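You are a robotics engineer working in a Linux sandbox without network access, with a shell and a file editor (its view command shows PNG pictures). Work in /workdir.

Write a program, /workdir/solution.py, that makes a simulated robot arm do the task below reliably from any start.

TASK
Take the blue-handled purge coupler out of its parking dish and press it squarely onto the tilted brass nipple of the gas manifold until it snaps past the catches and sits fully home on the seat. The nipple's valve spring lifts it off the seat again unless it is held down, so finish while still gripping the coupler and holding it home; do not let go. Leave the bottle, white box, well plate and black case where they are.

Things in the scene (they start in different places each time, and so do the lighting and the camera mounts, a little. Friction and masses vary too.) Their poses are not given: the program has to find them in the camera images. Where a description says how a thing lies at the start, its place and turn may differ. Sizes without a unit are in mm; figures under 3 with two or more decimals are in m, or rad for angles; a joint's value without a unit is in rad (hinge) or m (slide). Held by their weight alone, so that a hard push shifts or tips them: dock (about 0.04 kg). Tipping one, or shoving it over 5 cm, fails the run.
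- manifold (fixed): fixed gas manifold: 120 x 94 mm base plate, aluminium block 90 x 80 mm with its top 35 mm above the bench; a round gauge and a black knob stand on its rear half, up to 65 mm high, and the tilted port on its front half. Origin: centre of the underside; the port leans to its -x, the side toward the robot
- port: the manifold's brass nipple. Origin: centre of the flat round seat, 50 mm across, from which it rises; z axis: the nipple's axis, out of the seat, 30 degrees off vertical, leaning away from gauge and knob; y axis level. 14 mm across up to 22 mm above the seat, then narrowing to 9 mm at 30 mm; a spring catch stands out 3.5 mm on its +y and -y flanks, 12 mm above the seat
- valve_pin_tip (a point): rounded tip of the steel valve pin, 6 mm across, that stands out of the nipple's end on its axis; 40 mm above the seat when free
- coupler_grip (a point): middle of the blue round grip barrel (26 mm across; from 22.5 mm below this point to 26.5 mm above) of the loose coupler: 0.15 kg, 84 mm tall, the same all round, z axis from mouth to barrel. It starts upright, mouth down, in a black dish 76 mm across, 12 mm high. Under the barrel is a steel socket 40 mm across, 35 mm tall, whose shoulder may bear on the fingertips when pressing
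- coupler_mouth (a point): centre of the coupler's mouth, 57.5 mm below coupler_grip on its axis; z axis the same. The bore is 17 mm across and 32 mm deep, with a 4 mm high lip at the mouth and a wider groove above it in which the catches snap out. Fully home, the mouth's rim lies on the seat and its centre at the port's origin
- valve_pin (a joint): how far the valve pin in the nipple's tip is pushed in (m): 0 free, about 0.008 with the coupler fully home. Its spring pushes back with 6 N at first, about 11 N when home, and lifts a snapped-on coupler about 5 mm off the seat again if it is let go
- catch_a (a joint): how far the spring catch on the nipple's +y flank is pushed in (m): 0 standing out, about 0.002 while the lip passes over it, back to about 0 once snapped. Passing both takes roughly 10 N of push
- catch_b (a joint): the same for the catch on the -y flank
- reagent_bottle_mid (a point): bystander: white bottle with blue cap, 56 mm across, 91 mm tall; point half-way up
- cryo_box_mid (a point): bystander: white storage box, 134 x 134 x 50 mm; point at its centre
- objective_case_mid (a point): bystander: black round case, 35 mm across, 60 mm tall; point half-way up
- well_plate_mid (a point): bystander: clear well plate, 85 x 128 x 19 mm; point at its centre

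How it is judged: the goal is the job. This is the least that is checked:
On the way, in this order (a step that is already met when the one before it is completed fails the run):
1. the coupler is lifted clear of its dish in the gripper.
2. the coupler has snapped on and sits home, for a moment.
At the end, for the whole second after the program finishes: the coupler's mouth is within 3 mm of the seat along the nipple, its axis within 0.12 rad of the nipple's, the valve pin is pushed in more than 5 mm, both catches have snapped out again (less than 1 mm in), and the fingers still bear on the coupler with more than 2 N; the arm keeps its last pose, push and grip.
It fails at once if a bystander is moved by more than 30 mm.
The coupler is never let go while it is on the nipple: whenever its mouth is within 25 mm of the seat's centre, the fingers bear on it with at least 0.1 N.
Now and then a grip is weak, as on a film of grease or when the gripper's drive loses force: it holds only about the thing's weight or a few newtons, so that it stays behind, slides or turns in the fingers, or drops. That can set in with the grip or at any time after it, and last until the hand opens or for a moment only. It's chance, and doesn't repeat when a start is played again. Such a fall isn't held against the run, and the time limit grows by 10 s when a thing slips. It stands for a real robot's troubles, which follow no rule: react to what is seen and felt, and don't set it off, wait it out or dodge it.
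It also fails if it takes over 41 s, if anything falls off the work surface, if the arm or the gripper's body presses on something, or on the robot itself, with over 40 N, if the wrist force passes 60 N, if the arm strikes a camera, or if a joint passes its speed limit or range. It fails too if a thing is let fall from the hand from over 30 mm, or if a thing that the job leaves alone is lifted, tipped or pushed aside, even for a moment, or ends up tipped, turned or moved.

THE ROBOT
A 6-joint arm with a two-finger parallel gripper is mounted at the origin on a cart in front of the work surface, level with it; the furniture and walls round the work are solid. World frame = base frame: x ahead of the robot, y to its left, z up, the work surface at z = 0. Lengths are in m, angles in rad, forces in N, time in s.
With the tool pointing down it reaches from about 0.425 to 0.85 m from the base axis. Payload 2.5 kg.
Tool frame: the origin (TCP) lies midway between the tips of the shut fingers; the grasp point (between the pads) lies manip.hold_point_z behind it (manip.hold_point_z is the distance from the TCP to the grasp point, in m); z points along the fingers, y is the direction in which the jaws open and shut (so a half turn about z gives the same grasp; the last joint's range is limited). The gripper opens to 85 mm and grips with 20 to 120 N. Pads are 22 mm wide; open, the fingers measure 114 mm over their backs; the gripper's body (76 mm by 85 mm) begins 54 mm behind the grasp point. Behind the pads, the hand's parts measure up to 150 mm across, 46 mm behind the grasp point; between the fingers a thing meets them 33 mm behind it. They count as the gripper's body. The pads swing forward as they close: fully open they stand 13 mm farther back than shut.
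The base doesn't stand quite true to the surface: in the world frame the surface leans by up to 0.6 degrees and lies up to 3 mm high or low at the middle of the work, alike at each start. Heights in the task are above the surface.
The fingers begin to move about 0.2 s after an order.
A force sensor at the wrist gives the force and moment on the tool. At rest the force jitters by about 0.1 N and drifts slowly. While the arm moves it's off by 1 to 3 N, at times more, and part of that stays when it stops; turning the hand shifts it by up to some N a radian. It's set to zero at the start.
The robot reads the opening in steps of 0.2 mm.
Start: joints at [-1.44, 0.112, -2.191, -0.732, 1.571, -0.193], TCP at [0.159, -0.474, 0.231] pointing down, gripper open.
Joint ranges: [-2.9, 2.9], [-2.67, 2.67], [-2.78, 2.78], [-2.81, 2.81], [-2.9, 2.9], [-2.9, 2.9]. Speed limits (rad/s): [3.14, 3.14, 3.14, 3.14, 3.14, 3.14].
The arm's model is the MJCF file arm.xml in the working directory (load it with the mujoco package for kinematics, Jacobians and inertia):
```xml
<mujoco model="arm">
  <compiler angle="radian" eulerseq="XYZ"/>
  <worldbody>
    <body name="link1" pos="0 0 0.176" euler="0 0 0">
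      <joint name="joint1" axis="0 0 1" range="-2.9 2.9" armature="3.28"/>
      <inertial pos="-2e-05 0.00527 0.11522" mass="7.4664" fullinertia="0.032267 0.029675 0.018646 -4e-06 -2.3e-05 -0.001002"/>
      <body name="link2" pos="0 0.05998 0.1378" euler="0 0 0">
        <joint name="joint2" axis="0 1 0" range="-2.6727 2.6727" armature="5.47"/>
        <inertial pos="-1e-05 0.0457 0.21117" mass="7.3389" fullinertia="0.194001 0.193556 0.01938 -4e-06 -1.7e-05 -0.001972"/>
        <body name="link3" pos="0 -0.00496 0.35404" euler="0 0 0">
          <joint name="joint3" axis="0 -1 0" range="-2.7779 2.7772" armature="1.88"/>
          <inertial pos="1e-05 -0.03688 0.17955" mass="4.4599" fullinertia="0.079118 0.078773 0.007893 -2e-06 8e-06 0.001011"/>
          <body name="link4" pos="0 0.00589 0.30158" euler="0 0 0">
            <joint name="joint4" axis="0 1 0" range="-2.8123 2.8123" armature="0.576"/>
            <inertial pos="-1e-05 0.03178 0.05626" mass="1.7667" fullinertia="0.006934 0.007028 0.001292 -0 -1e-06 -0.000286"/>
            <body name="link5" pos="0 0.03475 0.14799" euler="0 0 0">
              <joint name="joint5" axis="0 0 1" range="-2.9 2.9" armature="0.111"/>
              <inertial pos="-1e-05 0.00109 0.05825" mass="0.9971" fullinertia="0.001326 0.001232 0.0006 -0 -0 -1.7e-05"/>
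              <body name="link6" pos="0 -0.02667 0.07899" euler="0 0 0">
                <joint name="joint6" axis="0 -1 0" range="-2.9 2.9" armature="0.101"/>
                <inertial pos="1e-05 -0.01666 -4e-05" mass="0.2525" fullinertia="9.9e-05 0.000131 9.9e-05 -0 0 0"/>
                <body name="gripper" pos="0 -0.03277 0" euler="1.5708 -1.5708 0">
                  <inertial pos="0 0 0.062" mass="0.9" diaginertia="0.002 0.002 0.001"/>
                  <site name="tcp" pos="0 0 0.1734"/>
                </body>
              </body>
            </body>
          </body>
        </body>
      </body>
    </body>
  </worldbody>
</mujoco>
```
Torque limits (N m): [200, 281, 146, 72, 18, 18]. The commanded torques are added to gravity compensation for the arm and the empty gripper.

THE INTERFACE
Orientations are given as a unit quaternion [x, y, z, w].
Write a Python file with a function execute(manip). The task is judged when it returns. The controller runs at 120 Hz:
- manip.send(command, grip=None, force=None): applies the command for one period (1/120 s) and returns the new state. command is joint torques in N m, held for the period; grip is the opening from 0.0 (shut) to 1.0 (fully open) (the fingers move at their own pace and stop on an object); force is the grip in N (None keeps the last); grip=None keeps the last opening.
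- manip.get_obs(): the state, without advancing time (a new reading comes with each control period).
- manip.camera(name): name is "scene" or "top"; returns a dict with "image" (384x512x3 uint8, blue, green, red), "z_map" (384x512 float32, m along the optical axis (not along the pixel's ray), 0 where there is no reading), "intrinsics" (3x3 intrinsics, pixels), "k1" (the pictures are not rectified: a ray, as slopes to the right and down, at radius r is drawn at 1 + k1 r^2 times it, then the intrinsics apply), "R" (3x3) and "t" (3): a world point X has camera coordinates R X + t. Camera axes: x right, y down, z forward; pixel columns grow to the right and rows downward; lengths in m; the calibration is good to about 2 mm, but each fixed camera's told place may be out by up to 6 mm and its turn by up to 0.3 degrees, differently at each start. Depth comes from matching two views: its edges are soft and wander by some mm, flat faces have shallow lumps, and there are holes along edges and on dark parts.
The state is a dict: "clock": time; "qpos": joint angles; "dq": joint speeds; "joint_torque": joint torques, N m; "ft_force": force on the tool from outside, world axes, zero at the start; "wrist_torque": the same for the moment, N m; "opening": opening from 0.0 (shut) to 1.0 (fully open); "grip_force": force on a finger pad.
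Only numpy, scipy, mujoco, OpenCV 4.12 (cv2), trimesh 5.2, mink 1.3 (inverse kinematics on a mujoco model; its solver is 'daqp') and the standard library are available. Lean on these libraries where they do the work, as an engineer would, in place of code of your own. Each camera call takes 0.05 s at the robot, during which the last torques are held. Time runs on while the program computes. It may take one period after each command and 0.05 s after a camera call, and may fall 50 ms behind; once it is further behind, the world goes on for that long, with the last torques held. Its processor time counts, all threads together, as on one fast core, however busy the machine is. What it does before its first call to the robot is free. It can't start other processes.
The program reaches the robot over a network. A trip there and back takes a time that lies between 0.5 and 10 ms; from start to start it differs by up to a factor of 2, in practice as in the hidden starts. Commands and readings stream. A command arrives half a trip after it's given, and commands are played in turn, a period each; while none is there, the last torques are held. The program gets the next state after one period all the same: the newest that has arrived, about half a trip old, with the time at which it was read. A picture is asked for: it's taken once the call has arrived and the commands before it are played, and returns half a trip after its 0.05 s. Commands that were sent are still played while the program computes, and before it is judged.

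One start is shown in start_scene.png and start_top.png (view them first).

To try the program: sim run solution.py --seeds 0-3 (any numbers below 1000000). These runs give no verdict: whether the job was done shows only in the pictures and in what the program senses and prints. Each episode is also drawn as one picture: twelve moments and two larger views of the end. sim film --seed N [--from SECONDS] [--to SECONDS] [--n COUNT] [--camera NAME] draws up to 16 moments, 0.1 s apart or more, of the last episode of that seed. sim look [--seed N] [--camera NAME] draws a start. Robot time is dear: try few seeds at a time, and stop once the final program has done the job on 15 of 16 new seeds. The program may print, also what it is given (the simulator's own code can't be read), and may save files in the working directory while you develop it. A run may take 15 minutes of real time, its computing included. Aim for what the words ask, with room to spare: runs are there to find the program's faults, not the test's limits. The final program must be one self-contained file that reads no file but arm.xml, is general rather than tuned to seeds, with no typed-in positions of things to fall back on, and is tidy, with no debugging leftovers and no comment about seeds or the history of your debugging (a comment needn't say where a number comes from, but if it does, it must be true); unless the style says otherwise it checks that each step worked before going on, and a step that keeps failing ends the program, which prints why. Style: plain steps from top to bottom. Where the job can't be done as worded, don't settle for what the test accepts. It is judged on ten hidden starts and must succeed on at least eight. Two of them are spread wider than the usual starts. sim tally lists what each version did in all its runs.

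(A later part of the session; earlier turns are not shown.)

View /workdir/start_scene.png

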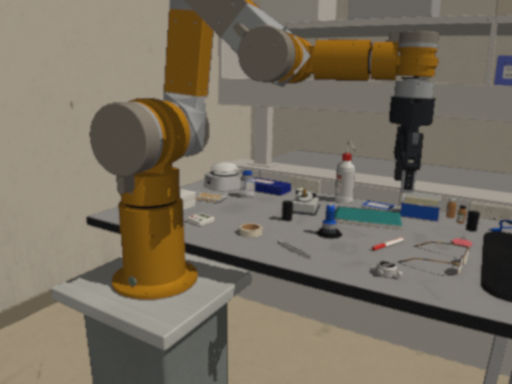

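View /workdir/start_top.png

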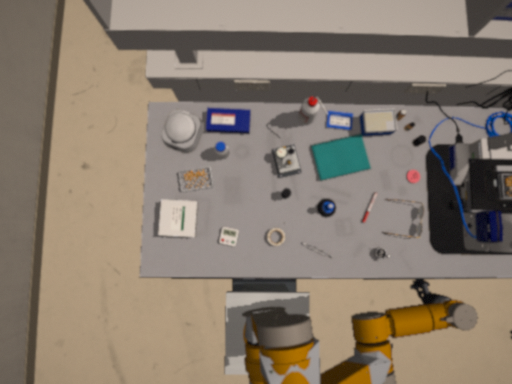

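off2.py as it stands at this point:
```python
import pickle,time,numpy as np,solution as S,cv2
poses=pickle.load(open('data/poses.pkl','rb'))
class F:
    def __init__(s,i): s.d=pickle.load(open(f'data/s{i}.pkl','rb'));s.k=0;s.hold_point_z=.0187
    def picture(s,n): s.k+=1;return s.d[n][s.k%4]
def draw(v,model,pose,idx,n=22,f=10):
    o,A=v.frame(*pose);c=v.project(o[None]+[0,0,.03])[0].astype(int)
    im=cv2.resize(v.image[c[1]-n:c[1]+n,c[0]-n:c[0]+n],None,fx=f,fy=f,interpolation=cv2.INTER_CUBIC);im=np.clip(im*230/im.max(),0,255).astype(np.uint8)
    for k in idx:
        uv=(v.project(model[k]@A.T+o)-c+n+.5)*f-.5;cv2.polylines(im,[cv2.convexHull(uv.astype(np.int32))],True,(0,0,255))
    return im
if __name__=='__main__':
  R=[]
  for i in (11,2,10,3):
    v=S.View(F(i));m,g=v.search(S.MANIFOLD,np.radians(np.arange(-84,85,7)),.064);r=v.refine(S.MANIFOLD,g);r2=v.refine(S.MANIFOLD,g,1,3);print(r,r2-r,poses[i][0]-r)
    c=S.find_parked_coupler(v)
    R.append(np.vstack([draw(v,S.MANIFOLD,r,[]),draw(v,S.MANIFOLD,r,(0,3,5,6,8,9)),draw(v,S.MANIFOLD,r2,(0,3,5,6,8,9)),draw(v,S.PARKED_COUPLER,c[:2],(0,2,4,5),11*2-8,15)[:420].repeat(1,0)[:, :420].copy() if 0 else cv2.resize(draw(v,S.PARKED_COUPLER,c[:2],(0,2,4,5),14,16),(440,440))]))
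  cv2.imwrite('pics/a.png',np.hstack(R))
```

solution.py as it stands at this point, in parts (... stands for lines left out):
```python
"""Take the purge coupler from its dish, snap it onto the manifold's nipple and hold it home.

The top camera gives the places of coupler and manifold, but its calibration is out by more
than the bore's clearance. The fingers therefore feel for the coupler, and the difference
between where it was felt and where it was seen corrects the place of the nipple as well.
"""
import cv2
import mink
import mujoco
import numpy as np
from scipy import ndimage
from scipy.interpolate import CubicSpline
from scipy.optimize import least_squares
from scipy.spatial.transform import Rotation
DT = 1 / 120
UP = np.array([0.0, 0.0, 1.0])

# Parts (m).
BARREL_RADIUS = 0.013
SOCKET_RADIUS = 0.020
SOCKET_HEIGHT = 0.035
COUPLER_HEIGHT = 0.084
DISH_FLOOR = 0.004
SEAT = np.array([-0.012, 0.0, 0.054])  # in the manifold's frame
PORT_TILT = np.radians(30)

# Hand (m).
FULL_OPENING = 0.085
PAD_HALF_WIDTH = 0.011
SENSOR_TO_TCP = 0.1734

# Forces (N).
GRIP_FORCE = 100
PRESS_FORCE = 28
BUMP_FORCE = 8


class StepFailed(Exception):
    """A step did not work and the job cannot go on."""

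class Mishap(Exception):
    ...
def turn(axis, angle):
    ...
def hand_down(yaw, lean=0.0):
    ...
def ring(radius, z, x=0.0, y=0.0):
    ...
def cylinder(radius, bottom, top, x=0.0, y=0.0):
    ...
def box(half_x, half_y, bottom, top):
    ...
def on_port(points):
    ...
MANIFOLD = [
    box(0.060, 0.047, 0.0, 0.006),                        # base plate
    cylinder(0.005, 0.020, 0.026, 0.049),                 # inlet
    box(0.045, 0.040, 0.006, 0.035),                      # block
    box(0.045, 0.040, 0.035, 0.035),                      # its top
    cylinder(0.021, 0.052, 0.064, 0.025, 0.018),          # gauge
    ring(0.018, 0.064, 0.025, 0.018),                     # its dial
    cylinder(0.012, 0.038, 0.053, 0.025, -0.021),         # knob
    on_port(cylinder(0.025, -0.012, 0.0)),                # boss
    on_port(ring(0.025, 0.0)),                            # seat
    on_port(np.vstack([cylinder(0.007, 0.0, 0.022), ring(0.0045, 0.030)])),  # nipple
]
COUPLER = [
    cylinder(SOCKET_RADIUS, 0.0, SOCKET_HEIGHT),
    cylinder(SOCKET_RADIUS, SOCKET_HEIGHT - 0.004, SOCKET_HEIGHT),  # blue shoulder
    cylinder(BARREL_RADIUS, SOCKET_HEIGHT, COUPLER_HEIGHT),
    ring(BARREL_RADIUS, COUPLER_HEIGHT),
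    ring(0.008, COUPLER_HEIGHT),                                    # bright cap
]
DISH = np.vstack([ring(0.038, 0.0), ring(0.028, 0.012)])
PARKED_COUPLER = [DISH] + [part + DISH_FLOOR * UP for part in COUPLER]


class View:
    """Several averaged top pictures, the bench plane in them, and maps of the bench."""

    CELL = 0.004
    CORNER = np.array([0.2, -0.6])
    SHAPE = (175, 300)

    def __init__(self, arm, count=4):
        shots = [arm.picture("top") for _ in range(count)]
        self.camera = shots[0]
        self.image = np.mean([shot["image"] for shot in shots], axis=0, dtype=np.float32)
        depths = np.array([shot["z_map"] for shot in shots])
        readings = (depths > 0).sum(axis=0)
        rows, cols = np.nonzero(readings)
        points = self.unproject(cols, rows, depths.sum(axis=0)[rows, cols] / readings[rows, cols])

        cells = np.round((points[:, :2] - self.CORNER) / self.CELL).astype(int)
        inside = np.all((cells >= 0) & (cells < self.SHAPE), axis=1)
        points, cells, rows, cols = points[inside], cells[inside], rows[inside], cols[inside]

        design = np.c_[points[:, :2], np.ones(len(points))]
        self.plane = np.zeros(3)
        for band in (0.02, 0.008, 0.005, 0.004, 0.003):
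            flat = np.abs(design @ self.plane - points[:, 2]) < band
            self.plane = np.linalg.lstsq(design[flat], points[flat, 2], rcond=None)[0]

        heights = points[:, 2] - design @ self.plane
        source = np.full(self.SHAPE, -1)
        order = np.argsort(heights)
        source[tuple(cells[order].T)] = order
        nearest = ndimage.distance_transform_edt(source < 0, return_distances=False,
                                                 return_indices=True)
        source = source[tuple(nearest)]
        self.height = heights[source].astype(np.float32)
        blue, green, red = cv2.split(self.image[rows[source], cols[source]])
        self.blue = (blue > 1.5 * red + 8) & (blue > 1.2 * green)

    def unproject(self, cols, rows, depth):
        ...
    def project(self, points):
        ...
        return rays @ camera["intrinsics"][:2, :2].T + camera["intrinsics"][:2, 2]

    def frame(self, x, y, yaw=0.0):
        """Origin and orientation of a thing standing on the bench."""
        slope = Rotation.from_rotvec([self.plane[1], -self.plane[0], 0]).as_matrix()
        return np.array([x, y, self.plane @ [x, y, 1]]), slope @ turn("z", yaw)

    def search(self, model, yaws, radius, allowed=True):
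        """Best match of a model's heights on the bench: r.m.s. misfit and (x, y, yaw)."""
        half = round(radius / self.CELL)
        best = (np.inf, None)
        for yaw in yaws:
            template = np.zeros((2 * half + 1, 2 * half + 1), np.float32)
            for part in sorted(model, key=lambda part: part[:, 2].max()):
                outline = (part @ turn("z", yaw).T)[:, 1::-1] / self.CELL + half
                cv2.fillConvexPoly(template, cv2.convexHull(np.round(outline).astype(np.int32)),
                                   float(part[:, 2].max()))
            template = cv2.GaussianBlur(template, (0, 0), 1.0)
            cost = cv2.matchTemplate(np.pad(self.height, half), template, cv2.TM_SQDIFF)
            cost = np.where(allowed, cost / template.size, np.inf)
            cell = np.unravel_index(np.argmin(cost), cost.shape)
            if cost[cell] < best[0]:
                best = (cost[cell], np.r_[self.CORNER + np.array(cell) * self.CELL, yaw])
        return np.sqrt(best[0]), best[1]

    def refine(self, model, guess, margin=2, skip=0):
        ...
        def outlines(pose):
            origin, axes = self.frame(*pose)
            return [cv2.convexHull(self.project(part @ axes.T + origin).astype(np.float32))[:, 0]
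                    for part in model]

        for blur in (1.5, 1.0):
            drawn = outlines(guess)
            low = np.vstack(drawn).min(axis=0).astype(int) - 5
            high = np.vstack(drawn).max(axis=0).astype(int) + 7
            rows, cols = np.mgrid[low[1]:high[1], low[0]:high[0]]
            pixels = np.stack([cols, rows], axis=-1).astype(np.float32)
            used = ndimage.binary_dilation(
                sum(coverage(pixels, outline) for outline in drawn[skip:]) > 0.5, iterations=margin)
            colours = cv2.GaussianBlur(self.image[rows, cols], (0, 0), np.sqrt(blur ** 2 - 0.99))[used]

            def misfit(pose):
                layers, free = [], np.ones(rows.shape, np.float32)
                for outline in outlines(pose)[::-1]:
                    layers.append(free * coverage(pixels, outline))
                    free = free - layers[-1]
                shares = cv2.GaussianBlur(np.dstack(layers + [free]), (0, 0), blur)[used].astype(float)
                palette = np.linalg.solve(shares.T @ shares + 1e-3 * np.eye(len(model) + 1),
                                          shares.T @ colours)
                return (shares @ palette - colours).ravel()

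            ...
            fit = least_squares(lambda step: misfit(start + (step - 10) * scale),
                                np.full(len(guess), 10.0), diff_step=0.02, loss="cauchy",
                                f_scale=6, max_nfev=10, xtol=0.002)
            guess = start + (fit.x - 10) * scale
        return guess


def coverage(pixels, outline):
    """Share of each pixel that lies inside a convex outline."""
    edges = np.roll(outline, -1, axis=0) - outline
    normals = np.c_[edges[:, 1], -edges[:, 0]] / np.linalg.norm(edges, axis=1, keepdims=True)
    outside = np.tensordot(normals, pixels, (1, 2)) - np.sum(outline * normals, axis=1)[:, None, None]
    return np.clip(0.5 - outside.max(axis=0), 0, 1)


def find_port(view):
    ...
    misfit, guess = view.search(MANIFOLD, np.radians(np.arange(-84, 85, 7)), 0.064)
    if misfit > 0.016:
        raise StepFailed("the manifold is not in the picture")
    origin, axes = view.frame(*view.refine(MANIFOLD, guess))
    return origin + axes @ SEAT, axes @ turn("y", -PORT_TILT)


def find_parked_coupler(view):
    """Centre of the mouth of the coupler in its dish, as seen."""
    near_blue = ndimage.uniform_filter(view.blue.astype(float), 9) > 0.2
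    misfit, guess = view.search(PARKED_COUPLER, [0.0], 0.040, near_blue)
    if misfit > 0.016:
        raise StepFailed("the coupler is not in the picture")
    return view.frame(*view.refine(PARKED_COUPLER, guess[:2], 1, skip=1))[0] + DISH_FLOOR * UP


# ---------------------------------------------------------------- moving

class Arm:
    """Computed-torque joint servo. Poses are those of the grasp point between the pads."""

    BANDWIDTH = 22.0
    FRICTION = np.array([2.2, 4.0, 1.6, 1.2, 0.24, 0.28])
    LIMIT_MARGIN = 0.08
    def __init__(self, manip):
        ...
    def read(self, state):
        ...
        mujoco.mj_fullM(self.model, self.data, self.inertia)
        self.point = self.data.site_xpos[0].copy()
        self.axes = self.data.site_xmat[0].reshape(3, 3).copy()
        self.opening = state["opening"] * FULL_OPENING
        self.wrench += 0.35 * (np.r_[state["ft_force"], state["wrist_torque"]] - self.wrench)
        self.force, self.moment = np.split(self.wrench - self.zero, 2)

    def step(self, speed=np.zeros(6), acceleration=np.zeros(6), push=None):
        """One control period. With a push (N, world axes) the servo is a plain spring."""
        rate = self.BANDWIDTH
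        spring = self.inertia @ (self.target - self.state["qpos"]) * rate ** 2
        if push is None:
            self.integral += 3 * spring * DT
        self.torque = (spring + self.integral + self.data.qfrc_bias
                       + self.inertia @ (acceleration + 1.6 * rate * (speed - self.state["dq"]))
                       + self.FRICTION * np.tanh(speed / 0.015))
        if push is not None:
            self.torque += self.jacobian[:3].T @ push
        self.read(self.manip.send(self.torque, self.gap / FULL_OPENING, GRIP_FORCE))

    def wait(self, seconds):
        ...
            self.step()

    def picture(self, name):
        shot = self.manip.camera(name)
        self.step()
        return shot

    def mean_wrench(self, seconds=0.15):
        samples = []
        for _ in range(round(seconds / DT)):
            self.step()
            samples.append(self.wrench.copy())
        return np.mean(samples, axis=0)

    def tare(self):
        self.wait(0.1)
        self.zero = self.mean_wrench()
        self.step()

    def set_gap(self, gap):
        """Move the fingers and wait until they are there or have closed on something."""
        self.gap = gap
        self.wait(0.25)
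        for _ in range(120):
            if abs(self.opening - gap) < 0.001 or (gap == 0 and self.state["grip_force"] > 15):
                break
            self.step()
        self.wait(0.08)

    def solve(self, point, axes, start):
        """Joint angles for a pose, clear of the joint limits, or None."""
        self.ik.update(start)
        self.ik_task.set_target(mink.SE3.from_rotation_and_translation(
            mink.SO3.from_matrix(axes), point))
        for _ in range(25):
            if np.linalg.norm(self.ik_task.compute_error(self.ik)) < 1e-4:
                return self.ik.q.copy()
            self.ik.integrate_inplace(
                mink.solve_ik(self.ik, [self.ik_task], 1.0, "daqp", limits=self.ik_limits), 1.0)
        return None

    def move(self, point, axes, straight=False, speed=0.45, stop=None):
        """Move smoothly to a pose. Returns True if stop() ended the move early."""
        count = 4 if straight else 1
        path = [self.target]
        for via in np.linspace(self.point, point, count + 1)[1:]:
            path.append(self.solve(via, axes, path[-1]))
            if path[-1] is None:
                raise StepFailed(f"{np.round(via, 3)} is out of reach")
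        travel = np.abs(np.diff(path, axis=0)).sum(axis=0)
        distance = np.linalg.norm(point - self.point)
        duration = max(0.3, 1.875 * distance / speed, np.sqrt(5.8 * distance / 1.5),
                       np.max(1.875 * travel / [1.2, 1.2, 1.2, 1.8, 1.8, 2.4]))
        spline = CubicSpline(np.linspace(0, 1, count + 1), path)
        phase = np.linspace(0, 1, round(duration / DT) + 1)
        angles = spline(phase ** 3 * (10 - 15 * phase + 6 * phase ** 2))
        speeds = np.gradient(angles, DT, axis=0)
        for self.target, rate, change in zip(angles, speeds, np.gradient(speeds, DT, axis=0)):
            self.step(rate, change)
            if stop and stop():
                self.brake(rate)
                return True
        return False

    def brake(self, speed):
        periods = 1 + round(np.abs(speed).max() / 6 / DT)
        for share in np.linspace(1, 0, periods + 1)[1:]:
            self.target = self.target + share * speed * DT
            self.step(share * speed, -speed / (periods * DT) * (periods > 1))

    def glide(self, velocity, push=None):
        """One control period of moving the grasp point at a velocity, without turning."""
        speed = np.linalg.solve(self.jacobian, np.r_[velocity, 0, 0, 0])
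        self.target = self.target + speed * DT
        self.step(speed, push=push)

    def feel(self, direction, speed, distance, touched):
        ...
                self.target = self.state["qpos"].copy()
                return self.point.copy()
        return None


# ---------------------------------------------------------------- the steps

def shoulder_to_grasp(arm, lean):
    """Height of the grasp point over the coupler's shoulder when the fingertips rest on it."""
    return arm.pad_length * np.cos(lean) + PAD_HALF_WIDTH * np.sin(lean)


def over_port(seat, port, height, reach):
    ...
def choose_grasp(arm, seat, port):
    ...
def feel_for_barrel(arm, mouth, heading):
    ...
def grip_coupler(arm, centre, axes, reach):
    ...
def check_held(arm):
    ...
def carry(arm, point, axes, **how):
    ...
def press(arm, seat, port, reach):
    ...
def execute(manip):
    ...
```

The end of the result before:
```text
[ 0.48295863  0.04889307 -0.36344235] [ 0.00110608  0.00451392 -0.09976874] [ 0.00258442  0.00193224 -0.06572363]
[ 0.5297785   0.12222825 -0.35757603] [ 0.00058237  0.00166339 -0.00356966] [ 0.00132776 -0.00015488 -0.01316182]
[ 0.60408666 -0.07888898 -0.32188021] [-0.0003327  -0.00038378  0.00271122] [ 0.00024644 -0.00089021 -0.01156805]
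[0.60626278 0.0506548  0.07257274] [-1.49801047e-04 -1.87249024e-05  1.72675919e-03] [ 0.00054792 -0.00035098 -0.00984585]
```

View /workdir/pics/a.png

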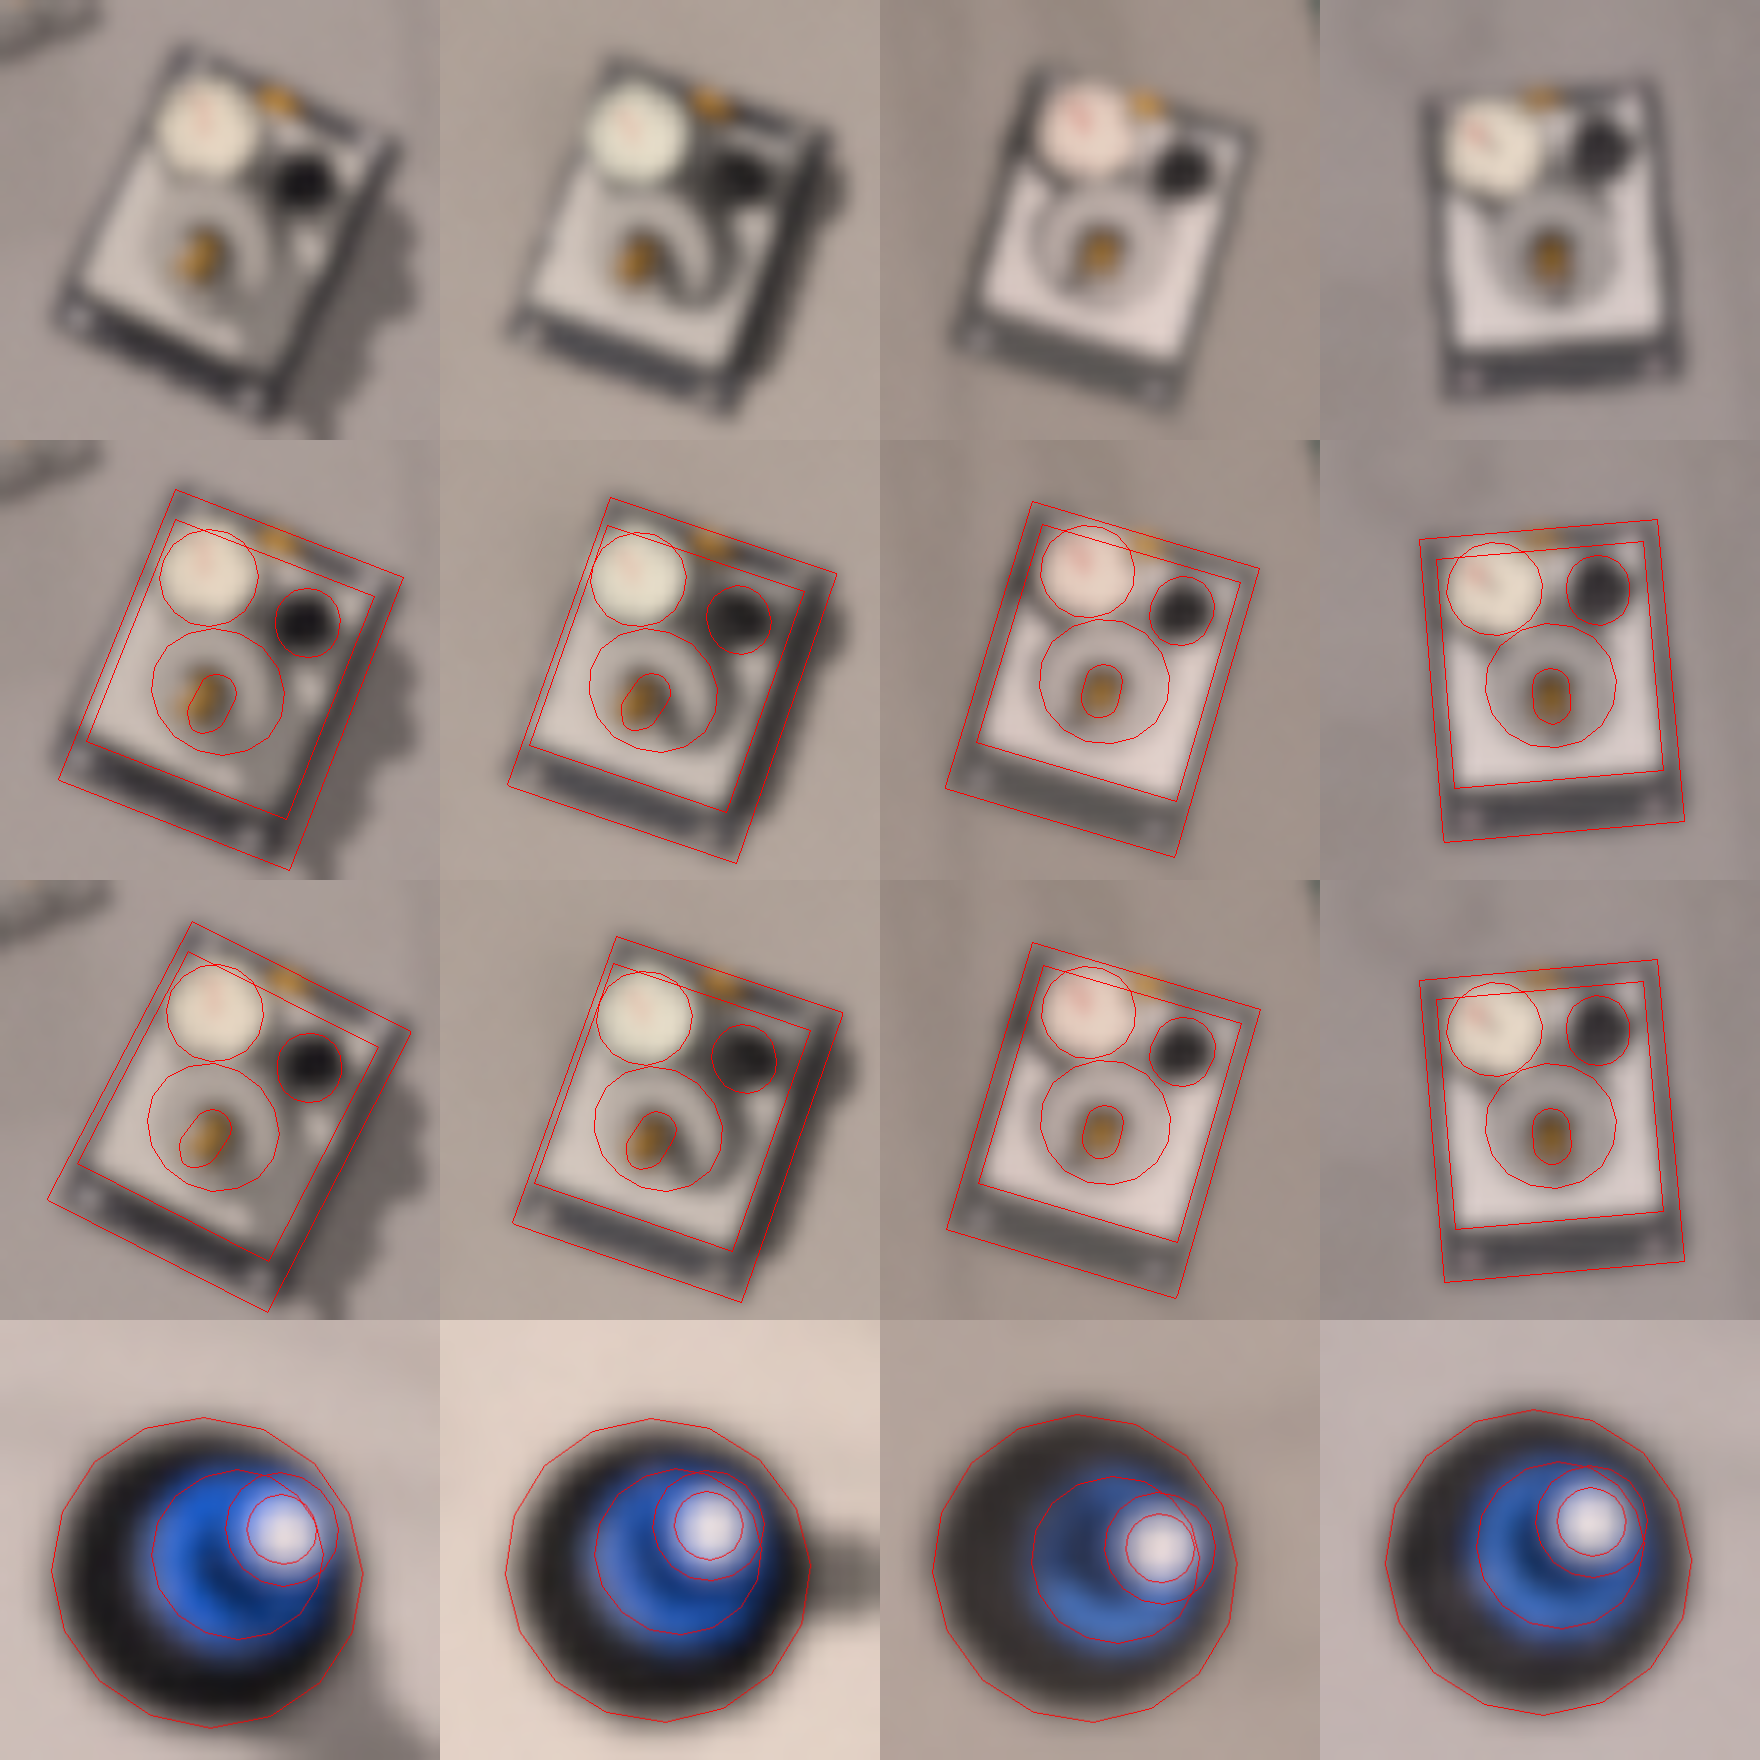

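```bash
cd /workdir; python3 - <<'E'
s=open('solution.py').read()
s=s.replace('''            colours = cv2.GaussianBlur(self.image[rows, cols], (0, 0), np.sqrt(blur ** 2 - 0.99))[used]
''','''            colours = detail(self.image[rows, cols], np.sqrt(blur ** 2 - 0.99))[used] @ HUE_WEIGHTS
''')
s=s.replace('''cv2.GaussianBlur(np.dstack(layers + [free]), (0, 0), blur)[used].astype(float)''','''detail(np.dstack(layers), blur)[used]''')
s=s.replace("np.eye(len(model) + 1)","np.eye(len(model))").replace("f_scale=6","f_scale=FS")
s=s.replace('''def coverage(''','''def detail(image, blur):
    """The image blurred, less its broad shading, so that shadows count for little."""
    image = cv2.GaussianBlur(image, (0, 0), blur)
    return (image - cv2.GaussianBlur(image, (0, 0), HP * blur)).astype(float)


def coverage(''')
s=s.replace("\n\nclass View:",'''
# Blue, green and red to brightness and two colour differences, which shadows disturb less.
HUE_WEIGHTS = np.array([[0.33, -1.5, -0.75], [0.33, 0.0, 1.5], [0.33, 1.5, -0.75]])
HP=1.5;FS=3


class View:''')
open('solution.py','w').write(s)
E
cat > off3.py <<'E'
from off2 import *
V=[S.View(F(i)) for i in range(12)];G=[v.search(S.MANIFOLD,np.radians(np.arange(-84,85,7)),.064)[1] for v in V]
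np.set_printoptions(linewidth=200,suppress=True)
for S.HP,S.FS in ((1,2),(1.5,3),(2.5,3),(1,10)):
    r=np.array([v.refine(S.MANIFOLD,g)-p[0] for v,g,p in zip(V,G,poses)])
    print(S.HP,S.FS);print((r.T*1e3).round(1), r.std(0)*1e3)
    print((np.array([S.find_parked_coupler(v)[:2]-p[1] for v,p in zip(V,poses)]).T*1e3).round(1))
E
python3 off3.py
```

```text
1 2
[[-0.3 -0.6 -0.2 -0.7 -0.1 -0.2 -0.2 -0.4 -0.2 -0.7 -0.4  0.1]
 [ 0.4  0.5  0.1  0.4  0.1  0.4  0.2 -0.   0.3  0.2  1.   0.3]
 [ 8.4  9.9 16.  11.9  4.1 -3.8  2.2  7.6  3.7  0.4 13.9  9.3]] [0.22632335 0.25044688 5.55819653]
[[-3.4  0.6 -1.4 -3.6 -1.9 -3.5 -3.8 -0.8 -4.2 -1.7  0.7 -4.9]
 [ 0.6  2.   4.   5.2  4.   8.9  0.2  3.7  4.9  4.4  5.8  6. ]]
1.5 3
[[-0.3 -0.6 -0.2 -0.7 -0.1 -0.3 -0.2 -0.4 -0.2 -0.9 -0.4  0.1]
 [ 0.4  0.6  0.2  0.4  0.1  0.5  0.2 -0.   0.3  0.3  1.   0.4]
 [11.1 11.1 16.7 12.2  4.3 -5.   2.   7.9  4.6 -0.3 13.9  9.4]] [0.2679179  0.25972407 6.08188975]
[[-3.5  0.6 -1.5 -3.6 -1.8 -3.5 -3.8 -0.8 -4.3 -1.7  0.7 -4.9]
 [ 0.6  2.   4.1  5.2  4.1  8.9  0.3  3.7  4.9  4.5  5.9  6.2]]
2.5 3
[[-0.2 -0.7  0.1 -0.6 -0.3 -0.2 -0.2 -0.3 -0.1 -1.1 -0.6  0.5]
 [ 0.3  0.2  0.2  0.3  0.2  0.4  0.2 -0.1  0.3  0.3  1.   0.3]
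 [ 4.9  4.  12.6  9.2  2.3 -2.8  2.5  8.9  2.3  3.  14.4  9.9]] [0.37551789 0.23597578 4.83527346]
[[-3.1  0.5 -1.2 -3.9 -2.  -3.5 -4.1 -0.9 -4.1 -1.7  0.8 -4.8]
 [ 0.4  2.2  3.9  5.3  4.1  9.1 -0.2  4.   5.   4.2  5.9  6.3]]
1 10
[[-0.3 -0.7 -0.2 -0.6 -0.2 -0.2 -0.3 -0.4 -0.3 -1.2 -0.5  0.1]
 [ 0.3  0.5 -0.   0.5  0.1  0.5  0.3  0.   0.3  0.3  1.1  0.3]
 [ 7.   9.4 17.7 13.9  2.8 -4.4  2.9  8.2  2.6  2.8 14.4 11.4]] [0.31626116 0.27689157 6.07342968]
[[-3.5  0.6 -1.6 -3.7 -2.  -3.5 -4.1 -0.8 -4.2 -1.7  0.7 -4.9]
 [ 0.5  2.   4.   5.2  4.2  9.   0.1  3.8  4.9  4.5  6.   6. ]]
```

```bash
cd /workdir; python3 - <<'E'
s=open('solution.py').read()
s=s.replace("HP=1.5;FS=3\n","").replace("HP * blur","2 * blur").replace("f_scale=FS","f_scale=3")
s=s.replace('''import cv2
''','''from collections import namedtuple
from itertools import product

import cv2
''',1)
s=s.replace("PRESS_FORCE = 28","PRESS_FORCE = 23")
s=s.replace("SEAT = np.array([-0.012, 0.0, 0.054])  # in the manifold's frame","SEAT = np.array([-0.013, 0.0, 0.054])  # in the manifold's frame")
s=s.replace('''PARKED_COUPLER = [DISH] + [part + DISH_FLOOR * UP for part in COUPLER]
''','''STANDING_COUPLER = [DISH] + [part + DISH_FLOOR * UP for part in COUPLER]
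# On its side, with the middle of the barrel over the origin and the mouth toward -x.
LYING_AXES = turn("y", np.pi / 2)
LYING_MOUTH = np.array([-0.0575, 0.0, SOCKET_RADIUS])
LYING_COUPLER = [part @ LYING_AXES.T + LYING_MOUTH for part in COUPLER[2::-1]]
''')
a=s.index("def find_parked_coupler");b=s.index("# ---------------------------------------------------------------- moving")
s=s[:a]+'''def find_coupler(view, blue):
    """The coupler among the blue cells: its mouth, and its axes if it lies on its side."""
    near_blue = ndimage.uniform_filter(blue.astype(float), 7) > 0.25
    standing, guess = view.search(STANDING_COUPLER, [0.0], 0.040, near_blue)
    if standing < 0.014:
        origin, _ = view.frame(*view.refine(STANDING_COUPLER, guess[:2], 1, skip=1))
        return origin + DISH_FLOOR * UP, None
    lying, guess = view.search(LYING_COUPLER, np.radians(np.arange(0, 360, 10)), 0.064, near_blue)
    print("lying", standing, lying, guess)
    if lying < 0.020:
        origin, axes = view.frame(*view.refine(LYING_COUPLER, guess))
        return origin + axes @ LYING_MOUTH, axes @ LYING_AXES
    raise StepFailed("the coupler is not in the picture")


def find_free_spot(view, near):
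    """A bare, easily reached place on the bench, as close as may be to a point."""
    height = ndimage.gaussian_filter(view.height, 1.0)
    room = ndimage.distance_transform_edt((np.abs(height) < 0.006) & view.plain) * view.CELL
    headroom = ndimage.distance_transform_edt(height < 0.03) * view.CELL
    spots = view.CORNER + np.argwhere((room > 0.035) & (headroom > 0.09)) * view.CELL
    spots = spots[np.abs(np.linalg.norm(spots, axis=1) - 0.56) < 0.08]
    if not len(spots):
        raise StepFailed("there is no room to put the coupler down")
    return view.frame(*spots[np.argmin(np.linalg.norm(spots - near[:2], axis=1))])[0]


'''+s[b:]
s=s.replace('''(blue > 1.2 * green)
''','''(blue > 1.2 * green)
        self.plain = ndimage.maximum_filter(green, 3) < 1.15 * ndimage.minimum_filter(green, 3)
''')
s=s.replace('''push=None):
        """One control period. With a push (N, world axes) the servo is a plain spring."""''','''load=None):
        """One control period. Given a load to exert (a wrench), the servo is a plain spring."""''')
s=s.replace("        if push is None:","        if load is None:").replace('''        if push is not None:
            self.torque += self.jacobian[:3].T @ push''','''        if load is not None:
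            self.torque += self.jacobian.T @ load''').replace("speed / 0.015","speed / 0.006")
a=s.index("    def mean_wrench");b=s.index("    def set_gap")
s=s[:a]+'''    def tare(self):
        self.wait(0.15)
        samples = []
        for _ in range(15):
            self.step()
            samples.append(self.wrench.copy())
        self.zero = np.mean(samples, axis=0)
        self.step()

    def moment_about(self, point):
        sensor = self.point - (SENSOR_TO_TCP - self.pad_length) * self.axes[:, 2]
        return self.moment - np.cross(point - sensor, self.force)

'''+s[b:]
s=s.replace('''axes, start):
        """Joint angles for a pose, clear of the joint limits, or None."""
''','''axes, start=None):
        """Joint angles for a pose, clear of the joint limits, or None."""
        if start is None:
            heading = np.arctan2(point[1], point[0]) - 0.18
            twist = np.angle(np.exp(1j * (heading - np.arctan2(axes[0, 1], -axes[1, 1]))))
            start = np.array([heading, 0.8, -2.2, -1.5, np.pi / 2, np.clip(twist, -2.7, 2.7)])
''')
s=s.replace("self.solve(via, axes, path[-1]))","self.solve(via, axes, path[-1] if straight else None))")
s=s.replace("duration = max(0.3, 1.875 * distance / speed, np.sqrt(5.8 * distance / 1.5),","duration = max(0.3, 1.875 * distance / speed, np.sqrt(5.8 * distance / 1.2),")
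a=s.index("    def glide");b=s.index("    def feel")
s=s[:a]+'''    def glide(self, velocity, spin=np.zeros(3), load=None):
        """One control period of moving the grasp point at a velocity."""
        speed = np.linalg.solve(self.jacobian, np.r_[velocity, spin])
        low, high = self.model.jnt_range.T
        self.target = np.clip(self.target + speed * DT, low + 0.03, high - 0.03)
        self.step(speed, load=load)

'''+s[b:]
a=s.index("def shoulder_to_grasp")
s=s[:a]+'''# The grasp point and the tool's axes in the coupler's frame, whose origin is the mouth.
Grasp = namedtuple("Grasp", "point axes")
HOVER = 0.055  # height of the mouth along the nipple's axis before pressing


def hand_pose(grasp, mouth, axes):
    """Pose of the hand that puts the coupler at a pose."""
    return mouth + axes @ grasp.point, axes @ grasp.axes


def mouth_place(arm, grasp):
    return arm.point - arm.axes @ grasp.axes.T @ grasp.point


def port_in_reach(arm, grasp, seat, port):
    hover = seat + HOVER * port[:, 2]
    return all(arm.solve(*hand_pose(grasp, mouth, port)) is not None
               for mouth in (hover + 0.03 * UP, hover, seat))


def choose_standing_grasp(arm, seat, port):
    """Fingertips on the shoulder: in line, or leaning if the arm cannot fold that far."""
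    for yaw, lean in np.radians([(90, 0), (0, 30), (0, 45)]):
        height = SOCKET_HEIGHT + arm.pad_length * np.cos(lean) + PAD_HALF_WIDTH * np.sin(lean)
        grasp = Grasp(height * UP, hand_down(yaw, lean))
        if port_in_reach(arm, grasp, seat, port):
            return grasp
    raise StepFailed("the port is out of reach")


def feel_for_barrel(arm, mouth, heading):
    """Straddle the standing coupler and touch its barrel from two sides. Returns its mouth."""
    straddle = 0.078 * UP
    arm.gap = 0.062
    arm.move(mouth + straddle + 0.05 * UP, hand_down(heading))
    arm.tare()
    if arm.move(mouth + straddle, hand_down(heading), straight=True, speed=0.15,
                stop=lambda: arm.force[2] > 5):
        raise Mishap("a finger came down on something beside the coupler")
    for yaw in (heading, heading + np.pi / 2):
        axes = hand_down(yaw)
        arm.move(mouth + straddle, axes)
        across, jaw = axes[:, 0], axes[:, 1]
        touch = arm.feel(jaw, 0.025, 0.036, lambda: arm.moment @ across > 0.035)
        if touch is None:
            raise Mishap("the fingers did not meet the coupler's barrel")
        mouth = mouth + jaw * (jaw @ (touch - mouth) - arm.opening / 2 + BARREL_RADIUS)
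        arm.move(mouth + straddle, axes)
    return mouth


def close_on_barrel(arm):
    arm.set_gap(0.0)
    if abs(arm.opening - 2 * BARREL_RADIUS) > 0.004:
        raise Mishap(f"the fingers closed to {arm.opening * 1000:.0f} mm, not on the barrel")


def grip_standing(arm, mouth, grasp):
    """Find the barrel and the shoulder by touch, and close. Returns where the mouth is."""
    heading = np.arctan2(mouth[1], mouth[0])
    mouth = feel_for_barrel(arm, mouth, heading)
    point, axes = hand_pose(grasp, mouth, turn("z", heading))
    arm.move(np.r_[point[:2], arm.point[2]], axes)
    arm.set_gap(0.032)
    arm.move(point + 0.012 * UP, axes, straight=True)
    touch = arm.feel(-UP, 0.015, 0.028, lambda: arm.force[2] > 2.5)
    if touch is None:
        raise Mishap("the fingertips did not meet the coupler's shoulder")
    close_on_barrel(arm)
    return np.r_[mouth[:2], touch[2] - grasp.point[2]]


def grip_lying(arm, mouth, axes, seat, port):
    """Grip the barrel of a fallen coupler in a way that also reaches the port."""
    for lean, roll, flip in product(np.radians([60, 75, 90]), np.radians([0, 40, -40]), (0, np.pi)):
        tool = hand_down(np.pi, lean) @ turn("z", flip)
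        lying = Grasp(np.array([0.0, 0.0, 0.062]) - 0.008 * tool[:, 2], tool)
        grasp = Grasp(*hand_pose(lying, np.zeros(3), turn("z", np.pi + roll)))
        point, hand = hand_pose(lying, mouth, axes)
        if (all(arm.solve(point + rise * UP, hand) is not None for rise in (0.0, LIFT))
                and port_in_reach(arm, grasp, seat, port)):
            break
    else:
        raise StepFailed("the fallen coupler is out of reach")
    print("lying grasp", lean, roll, flip)
    arm.gap = 0.048
    arm.move(point + LIFT * UP, hand)
    arm.tare()
    for rise, speed in ((0.035, 0.3), (0.0, 0.06)):
        if arm.move(point + rise * UP, hand, straight=True, speed=speed,
                    stop=lambda: np.linalg.norm(arm.force) > 5):
            raise Mishap("the hand met something beside the fallen coupler")
    close_on_barrel(arm)
    return grasp


def holding(arm):
    return abs(arm.opening - 2 * BARREL_RADIUS) < 0.006


def check_held(arm):
    if not holding(arm):
        raise Mishap("the coupler slipped out of the fingers")


def carry_to_port(arm, grasp, seat, port):
    """Lift the coupler and bring it over the nipple, watching for a loss or a bump."""
    arm.move(arm.point + LIFT * UP, arm.axes, straight=True, stop=lambda: not holding(arm))
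    check_held(arm)
    for rise in (0.03, 0.0):
        bumped = arm.move(*hand_pose(grasp, seat + HOVER * port[:, 2] + rise * UP, port),
                          stop=lambda: not holding(arm) or np.linalg.norm(arm.force) > BUMP_FORCE)
        check_held(arm)
        if bumped:
            raise Mishap("the coupler bumped into something")


def beyond(vector, band):
    """The part of a vector that lies outside a dead band."""
    return vector * max(0.0, 1 - band / (np.linalg.norm(vector) + 1e-9))


def press(arm, grasp, seat, axis):
    """Push along the nipple until the coupler stops, giving way sideways and squaring up.

    Returns for each period the mouth's height, the resistance and the moment about the mouth."""
    push, pressed, record = 0.0, 0, []
    for period in range(round(7 / DT)):
        mouth = mouth_place(arm, grasp)
        height, resistance = axis @ (mouth - seat), axis @ arm.force
        moment = arm.moment_about(mouth)
        moment -= axis * (axis @ moment)
        record.append(np.r_[height, resistance, moment])
        recent = np.array(record[-40:])
        stopped = recent[:, 1].min() > 0.8 * PRESS_FORCE and np.ptp(recent[:, 0]) < 0.0003
        square = np.linalg.norm(recent[-12:, 2:].mean(axis=0)) < 0.15
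        pressed += stopped
        if stopped and (square or height > ON_NIPPLE or pressed > 1.5 / DT):
            break
        push += (np.clip(resistance, 0, PRESS_FORCE) - push) * DT / 0.1
        top_speed = min(0.1 * period * DT, 0.02 if height > 0.006 else 0.01)
        advance = np.clip((PRESS_FORCE - resistance) / 700, -top_speed, top_speed)
        velocity = beyond(arm.force - resistance * axis, 0.5) / 400 - advance * axis
        spin = 0.25 * np.clip(beyond(moment, 0.08), -0.4, 0.4) * (height < ON_NIPPLE and resistance > 8)
        lever = arm.point - mouth
        load = push * np.r_[-axis, np.cross(lever, axis)] if np.linalg.norm(arm.force) > 1 else None
        arm.glide(velocity + np.cross(spin, lever), spin, load)
        check_held(arm)
    return np.array(record)


def is_home(record):
    """Home is a firm stop, far down the nipple, that comes after the valve spring's stroke."""
    height, resistance = record[:, 0] - record[-1, 0], record[:, 1]
    spring = resistance[(height > 0.003) & (height < 0.006)]
    far_down = record[-1, 0] < ON_NIPPLE or height[resistance > 2].max(initial=0) > 0.014
    return (resistance[-1] > 0.8 * PRESS_FORCE and far_down
            and len(spring) > 0 and 4 < np.median(spring) < 15)


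def connect(arm, grasp, seat, port):
    """Press the coupler home. If its rim lands on the nipple's end, back off and aim anew."""
    axis = port[:, 2]
    arm.tare()
    for _ in range(4):
        record = press(arm, grasp, seat, axis)
        print("end", (port.T @ (mouth_place(arm, grasp) - seat)).round(4), (port.T @ arm.force).round(1), record[-12:, 2:].mean(0).round(2), Rotation.from_matrix(port.T @ arm.axes @ grasp.axes.T).as_rotvec().round(3), arm.state["clock"])
        if is_home(record):
            return
        last = record[-30:].mean(axis=0)
        contact = np.cross(axis, last[2:]) / max(last[1], 5.0)
        distance = np.linalg.norm(contact)
        offset = mouth_place(arm, grasp) - seat
        print(f"Stopped {last[0] * 1000:.0f} mm up, touching {distance * 1000:.0f} mm off the axis.", port.T @ contact)
        seat = seat + offset - axis * (axis @ offset)
        arm.target = arm.state["qpos"].copy()
        if arm.move(*hand_pose(grasp, seat + 0.048 * axis, port), straight=True, speed=0.06,
                    stop=lambda: axis @ arm.force < -BUMP_FORCE):
            continue
        check_held(arm)
        seat = seat + contact / distance * np.clip(distance - 0.004, 0.004, 0.014)
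        arm.move(*hand_pose(grasp, seat + 0.048 * axis, port))
        arm.tare()
    if axis @ (mouth_place(arm, grasp) - seat) < 0.04:
        raise StepFailed("the coupler is stuck on the nipple and will not go home")
    raise Mishap("the coupler would not go onto the nipple")


def put_down(arm, grasp, spot):
    """Stand the coupler on the bench, however far it has slid in the fingers, and let go."""
    upright = turn("z", np.arctan2(spot[1], spot[0]))
    arm.move(arm.point + 0.04 * UP, arm.axes, speed=0.2)
    arm.move(*hand_pose(grasp, spot + LIFT * UP, upright))
    arm.move(*hand_pose(grasp, spot + 0.05 * UP, upright), straight=True)
    arm.feel(-UP, 0.035, 0.056, lambda: arm.force[2] > 4 or not holding(arm))


def withdraw(arm, home):
    """Open the hand and take the arm out of the top camera's view of the bench."""
    arm.set_gap(0.05)
    arm.move(np.r_[arm.point[:2], max(arm.point[2], 0.17)], arm.axes, straight=True)
    arm.move(*home)
    arm.wait(0.2)


def do_job(arm):
    home = arm.point, arm.axes

    # Look: the port, the coupler, and the other blue things that could be taken for it.
    first_view = View(arm)
    seat, port = find_port(first_view)
    mouth, lying = find_coupler(first_view, first_view.blue)
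    other_blue = ndimage.binary_dilation(first_view.blue & ~first_view.within(mouth, 0.045),
                                         iterations=2)
    camera_error = None

    for _ in range(3):
        grasp = None
        try:
            # Grip the coupler. The first touch of it also shows how far the camera is out.
            shift = np.zeros(3) if camera_error is None else camera_error
            if lying is None:
                chosen = choose_standing_grasp(arm, seat + shift, port)
                felt = grip_standing(arm, mouth + shift, chosen)
                grasp = chosen
                print("shift", (felt - mouth).round(4), seat.round(3), grasp.point[2], arm.state["clock"])
                if camera_error is None:
                    shift = camera_error = felt - mouth
            else:
                grasp = grip_lying(arm, mouth + shift, lying, seat + shift, port)

            # Carry it over, press it home and keep pressing.
            carry_to_port(arm, grasp, seat + shift, port)
            connect(arm, grasp, seat + shift, port)
            return
        except Mishap as mishap:
            print(f"At {arm.state['clock']:.1f} s {mishap}.")

        # Free the hand and look for the coupler again.
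        if grasp is not None and holding(arm):
            put_down(arm, grasp, find_free_spot(first_view, seat) + shift)
        withdraw(arm, home)
        view = View(arm)
        mouth, lying = find_coupler(view, view.blue & ~other_blue)
    raise StepFailed("three tries went wrong")


def execute(manip):
    arm = Arm(manip)
    try:
        do_job(arm)
        print(f"The coupler is home and held down with {np.linalg.norm(arm.force):.0f} N.")
    except StepFailed as failure:
        print(f"Giving up: {failure}.")
'''
s=s.replace('''HOVER = 0.055  # height of the mouth along the nipple's axis before pressing
''','').replace('''# Forces (N).''','''# Heights (m).
LIFT = 0.13        # of the coupler over the bench, for carrying
HOVER = 0.055      # of the mouth along the nipple's axis, before pressing
ON_NIPPLE = 0.020  # a mouth lower than this along the axis has passed the nipple's end

# Forces (N).''')
s=s.replace('''    def search(self''','''    def within(self, point, radius):
        """The cells of the maps that lie round a point."""
        places = self.CORNER + np.moveaxis(np.indices(self.SHAPE), 0, -1) * self.CELL
        return np.linalg.norm(places - point[:2], axis=-1) < radius

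    def search(self''')
open('solution.py','w').write(s)
E
sed -i "s/!='execute'/!='do_job'/" tail.py
cat > off3.py <<'E'
from off2 import *
for i in range(12):
    v=S.View(F(i));c=S.find_coupler(v,v.blue);seat,port=S.find_port(v);print(i,c,S.find_free_spot(v,seat).round(3),seat.round(3))
E
python3 off3.py && cat solution.py tail.py > dev.py && sim run dev.py --seeds 6-11
```

```text
0 (array([ 0.50071888, -0.07729462,  0.00421588]), None) [0.584 0.156 0.003] [0.528 0.045 0.055]
1 (array([ 0.46936528, -0.27972999, -0.00129386]), None) [ 0.588  0.016 -0.001] [0.547 0.136 0.054]
2 (array([ 0.48984153, -0.16927425,  0.00164897]), None) [ 0.488  0.004 -0.   ] [0.519 0.126 0.055]
3 (array([ 0.48725272, -0.18060309,  0.00167084]), None) [ 0.48   0.024 -0.001] [0.593 0.049 0.053]
4 (array([ 0.46748852, -0.30127937, -0.00517536]), None) [ 0.532  0.02  -0.006] [ 0.642 -0.007  0.048]
5 (array([ 0.49828055, -0.2787594 , -0.00566461]), None) [ 0.504  0.112 -0.006] [0.619 0.098 0.048]
6 (array([ 0.50908847, -0.1984047 ,  0.00181869]), None) [ 0.496  0.    -0.001] [0.497 0.128 0.054]
7 (array([ 0.49888149, -0.24481885,  0.00327645]), None) [0.472 0.096 0.003] [0.502 0.217 0.058]
8 (array([ 0.41773382, -0.27607647, -0.00096095]), None) [ 0.536  0.    -0.002] [0.501 0.122 0.053]
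9 (array([ 0.43337466, -0.19757184,  0.0018429 ]), None) [ 0.556 -0.16  -0.001] [ 0.65  -0.077  0.054]
10 (array([ 3.94949606e-01, -2.49327445e-01, -3.32681408e-04]), None) [ 0.48  -0.04  -0.001] [ 0.592 -0.076  0.053]
11 (array([ 0.46889021, -0.24218515, -0.00242563]), None) [ 0.476 -0.084 -0.005] [0.474 0.056 0.05 ]
seed 6: ran (18.1 s, 0.19 s of it while the program computed)
  peaks (forces smoothed over 0.04 s; joint_speed as a share of its limit): {'wrist_N': 31.71, 'joint_speed': 0.76}
  printed:
    shift [-0.0018  0.0017 -0.    ] [0.497 0.128 0.054] 0.053700000000000005 10.2417
    end [0.0002 0.0003 0.0019] [ 0.8 -0.2 24.1] [-0.13  0.03 -0.07] [-0.007  0.001  0.003] 16.7417
    The coupler is home and held down with 24 N.
    log 007626
seed 7: ran (18.73 s, 0.23 s of it while the program computed)
  peaks (forces smoothed over 0.04 s; joint_speed as a share of its limit): {'wrist_N': 29.05, 'joint_speed': 0.76}
  printed:
    shift [-0.0029 -0.0027 -0.0019] [0.502 0.217 0.058] 0.053700000000000005 10.4333
    end [-0.0003  0.0035  0.0008] [ 0.2  0.4 24.4] [-0.11  0.07 -0.07] [-0.002  0.002 -0.   ] 17.3417
    The coupler is home and held down with 24 N.
    log 013217
seed 8: ran (17.52 s, 0.22 s of it while the program computed)
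  peaks (forces smoothed over 0.04 s; joint_speed as a share of its limit): {'wrist_N': 39.45, 'joint_speed': 0.76}
  printed:
    shift [0.0011 0.0018 0.0018] [0.501 0.122 0.053] 0.053700000000000005 9.6833
    end [-0.0016  0.0004  0.002 ] [ 0.7  0.4 23.3] [-0.1  -0.02 -0.06] [-0.005 -0.002  0.001] 16.1333
    The coupler is home and held down with 23 N.
    log 033489
seed 9: ran (17.56 s, 0.23 s of it while the program computed)
  peaks (forces smoothed over 0.04 s; joint_speed as a share of its limit): {'wrist_N': 37.34, 'joint_speed': 0.76}
  printed:
    shift [-0.0068 -0.0035 -0.0003] [ 0.65  -0.077  0.054] 0.053700000000000005 10.2167
    end [0.0005 0.0004 0.0005] [-0.1  0.6 23.4] [0.01 0.06 0.01] [-0.004  0.     0.002] 16.175
    The coupler is home and held down with 23 N.
    log 040697
seed 10: ran (17.58 s, 0.22 s of it while the program computed)
  peaks (forces smoothed over 0.04 s; joint_speed as a share of its limit): {'wrist_N': 33.42, 'joint_speed': 0.76}
  printed:
    shift [ 0.0004 -0.0044  0.0014] [ 0.592 -0.076  0.053] 0.053700000000000005 10.0417
    end [-0.0014  0.0012  0.0014] [ 0.7  0.7 24.4] [-0.04  0.09 -0.03] [-0.003 -0.005  0.003] 16.2083
    The coupler is home and held down with 24 N.
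    log 023744
seed 11: ran (18.72 s, 0.21 s of it while the program computed)
  peaks (forces smoothed over 0.04 s; joint_speed as a share of its limit): {'wrist_N': 31.31, 'joint_speed': 0.76}
  printed:
    shift [0.0073 0.0002 0.002 ] [0.474 0.056 0.05 ] 0.05669467505076901 11.0583
    end [-0.0006  0.0009  0.0021] [-0.4  0.4 23.9] [ 0.06  0.14 -0.  ] [ 0.002  0.01  -0.003] 17.3333
    The coupler is home and held down with 24 N.
    log 026418
seed 6 drawn, picture: /workdir/pics/film_25_6.png
seed 7 drawn, picture: /workdir/pics/film_25_7.png
seed 8 drawn, picture: /workdir/pics/film_25_8.png
seed 9 drawn, picture: /workdir/pics/film_25_9.png
seed 10 drawn, picture: /workdir/pics/film_25_10.png
seed 11 drawn, picture: /workdir/pics/film_25_11.png
6 run
```

```bash
cd /workdir; sed -i 's/SEAT = np.array(\[-0.013, 0.0, 0.054\])/SEAT = np.array([-0.014, 0.0, 0.055])/' solution.py
cat > inj_aim.py <<'E'

_fp=find_port
def find_port(view):
    seat,port=_fp(view);k=int(abs(view.camera['t'][0])*1e6);a=k%628/100;d=[.007,.011][k%2]
    e=np.array([d*np.cos(a),d*np.sin(a),0]);print('inject',e.round(4));return seat+port@e,port
E
cat > inj_drop.py <<'E'

_c=carry_to_port;_n=[0]
def carry_to_port(arm,*a):
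    _n[0]+=1;t0=arm.state['clock'];send=arm.manip.send;m=arm.manip
    class P:
        def send(s,tau,g,f):
            t=arm.state['clock']-t0
            return send(tau,(.34 if T0<t<T0+DUR else g),f)
        camera=staticmethod(m.camera)
    if _n[0]==1: arm.manip=P()
    try: return _c(arm,*a)
    finally: arm.manip=m
E
cat solution.py inj_aim.py tail.py > dev.py; sim run dev.py --seeds 4-5
(cat solution.py inj_drop.py tail.py; echo "T0=1.2;DUR=.25") > dev.py; sim run dev.py --seeds 3
```

```text
seed 4: ran (17.65 s, 0.2 s of it while the program computed)
  peaks (forces smoothed over 0.04 s; joint_speed as a share of its limit): {'wrist_N': 39.58, 'joint_speed': 0.76}
  printed:
    inject [-0.0032 -0.0062  0.    ]
    shift [ 0.0072 -0.0033  0.0058] [ 0.637 -0.012  0.047] 0.053700000000000005 9.8833
    end [0.001  0.0071 0.0019] [ 0.2  1.2 23.3] [-0.09  0.01 -0.05] [ 0.004 -0.003  0.   ] 16.2917
    The coupler is home and held down with 23 N.
    log 037476
seed 5: ran (17.77 s, 0.23 s of it while the program computed)
  peaks (forces smoothed over 0.04 s; joint_speed as a share of its limit): {'wrist_N': 35.11, 'joint_speed': 0.76}
  printed:
    inject [-0.0102 -0.0042  0.    ]
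    shift [ 0.0016 -0.0011  0.0067] [0.609 0.096 0.044] 0.053700000000000005 9.8
    end [0.0076 0.0053 0.0013] [ 1.5  0.8 24.6] [-0.1  -0.03 -0.05] [-0.003 -0.001  0.   ] 16.3917
    The coupler is home and held down with 25 N.
    log 036777
seed 4 drawn, picture: /workdir/pics/film_27_4.png
seed 5 drawn, picture: /workdir/pics/film_27_5.png
2 run
seed 3: stopped at 41.00 s: out of time (41.0 s, 0.25 s of it while the program computed)
  peaks (forces smoothed over 0.04 s; joint_speed as a share of its limit): {'wrist_N': 29.95, 'joint_speed': 0.76}
  printed:
    shift [-0.0005  0.0046  0.0004] [0.592 0.049 0.054] 0.053700000000000005 10.1
    At 12.0 s the coupler slipped out of the fingers.
    lying 0.017365042 0.006397062 [ 0.688      -0.052       5.58505361]
    lying grasp 1.0471975511965976 0.6981317007977318 3.141592653589793
    end [-0.0058 -0.0025  0.0028] [ 1.4 -1.8 23.4] [-0.28 -0.05 -0.16] [-0.098  0.288  0.109] 32.0417
    Stopped 3 mm up, touching 14 mm off the axis. [ 9.58519461e-04 -1.38804916e-02 -1.00025887e-19]
    end [-0.0004 -0.0008  0.0273] [-1.  -0.3 22.5] [-0.11  0.4  -0.04] [-0.003 -0.     0.003] 35.8167
    Stopped 27 mm up, touching 18 mm off the axis. [-1.80326906e-02 -4.01501958e-03 -2.71982921e-19]
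    end [-0.0024 -0.0017  0.0242] [-1.1 -0.7 22.7] [-0.06  0.08 -0.03] [-0.003 -0.002  0.   ] 38.825
    Stopped 24 mm up, touching 5 mm off the axis. [-4.12129989e-03 -2.46404889e-03  2.43824442e-20]
    log 036018
seed 3 drawn, picture: /workdir/pics/film_28_3.png
1 run
```

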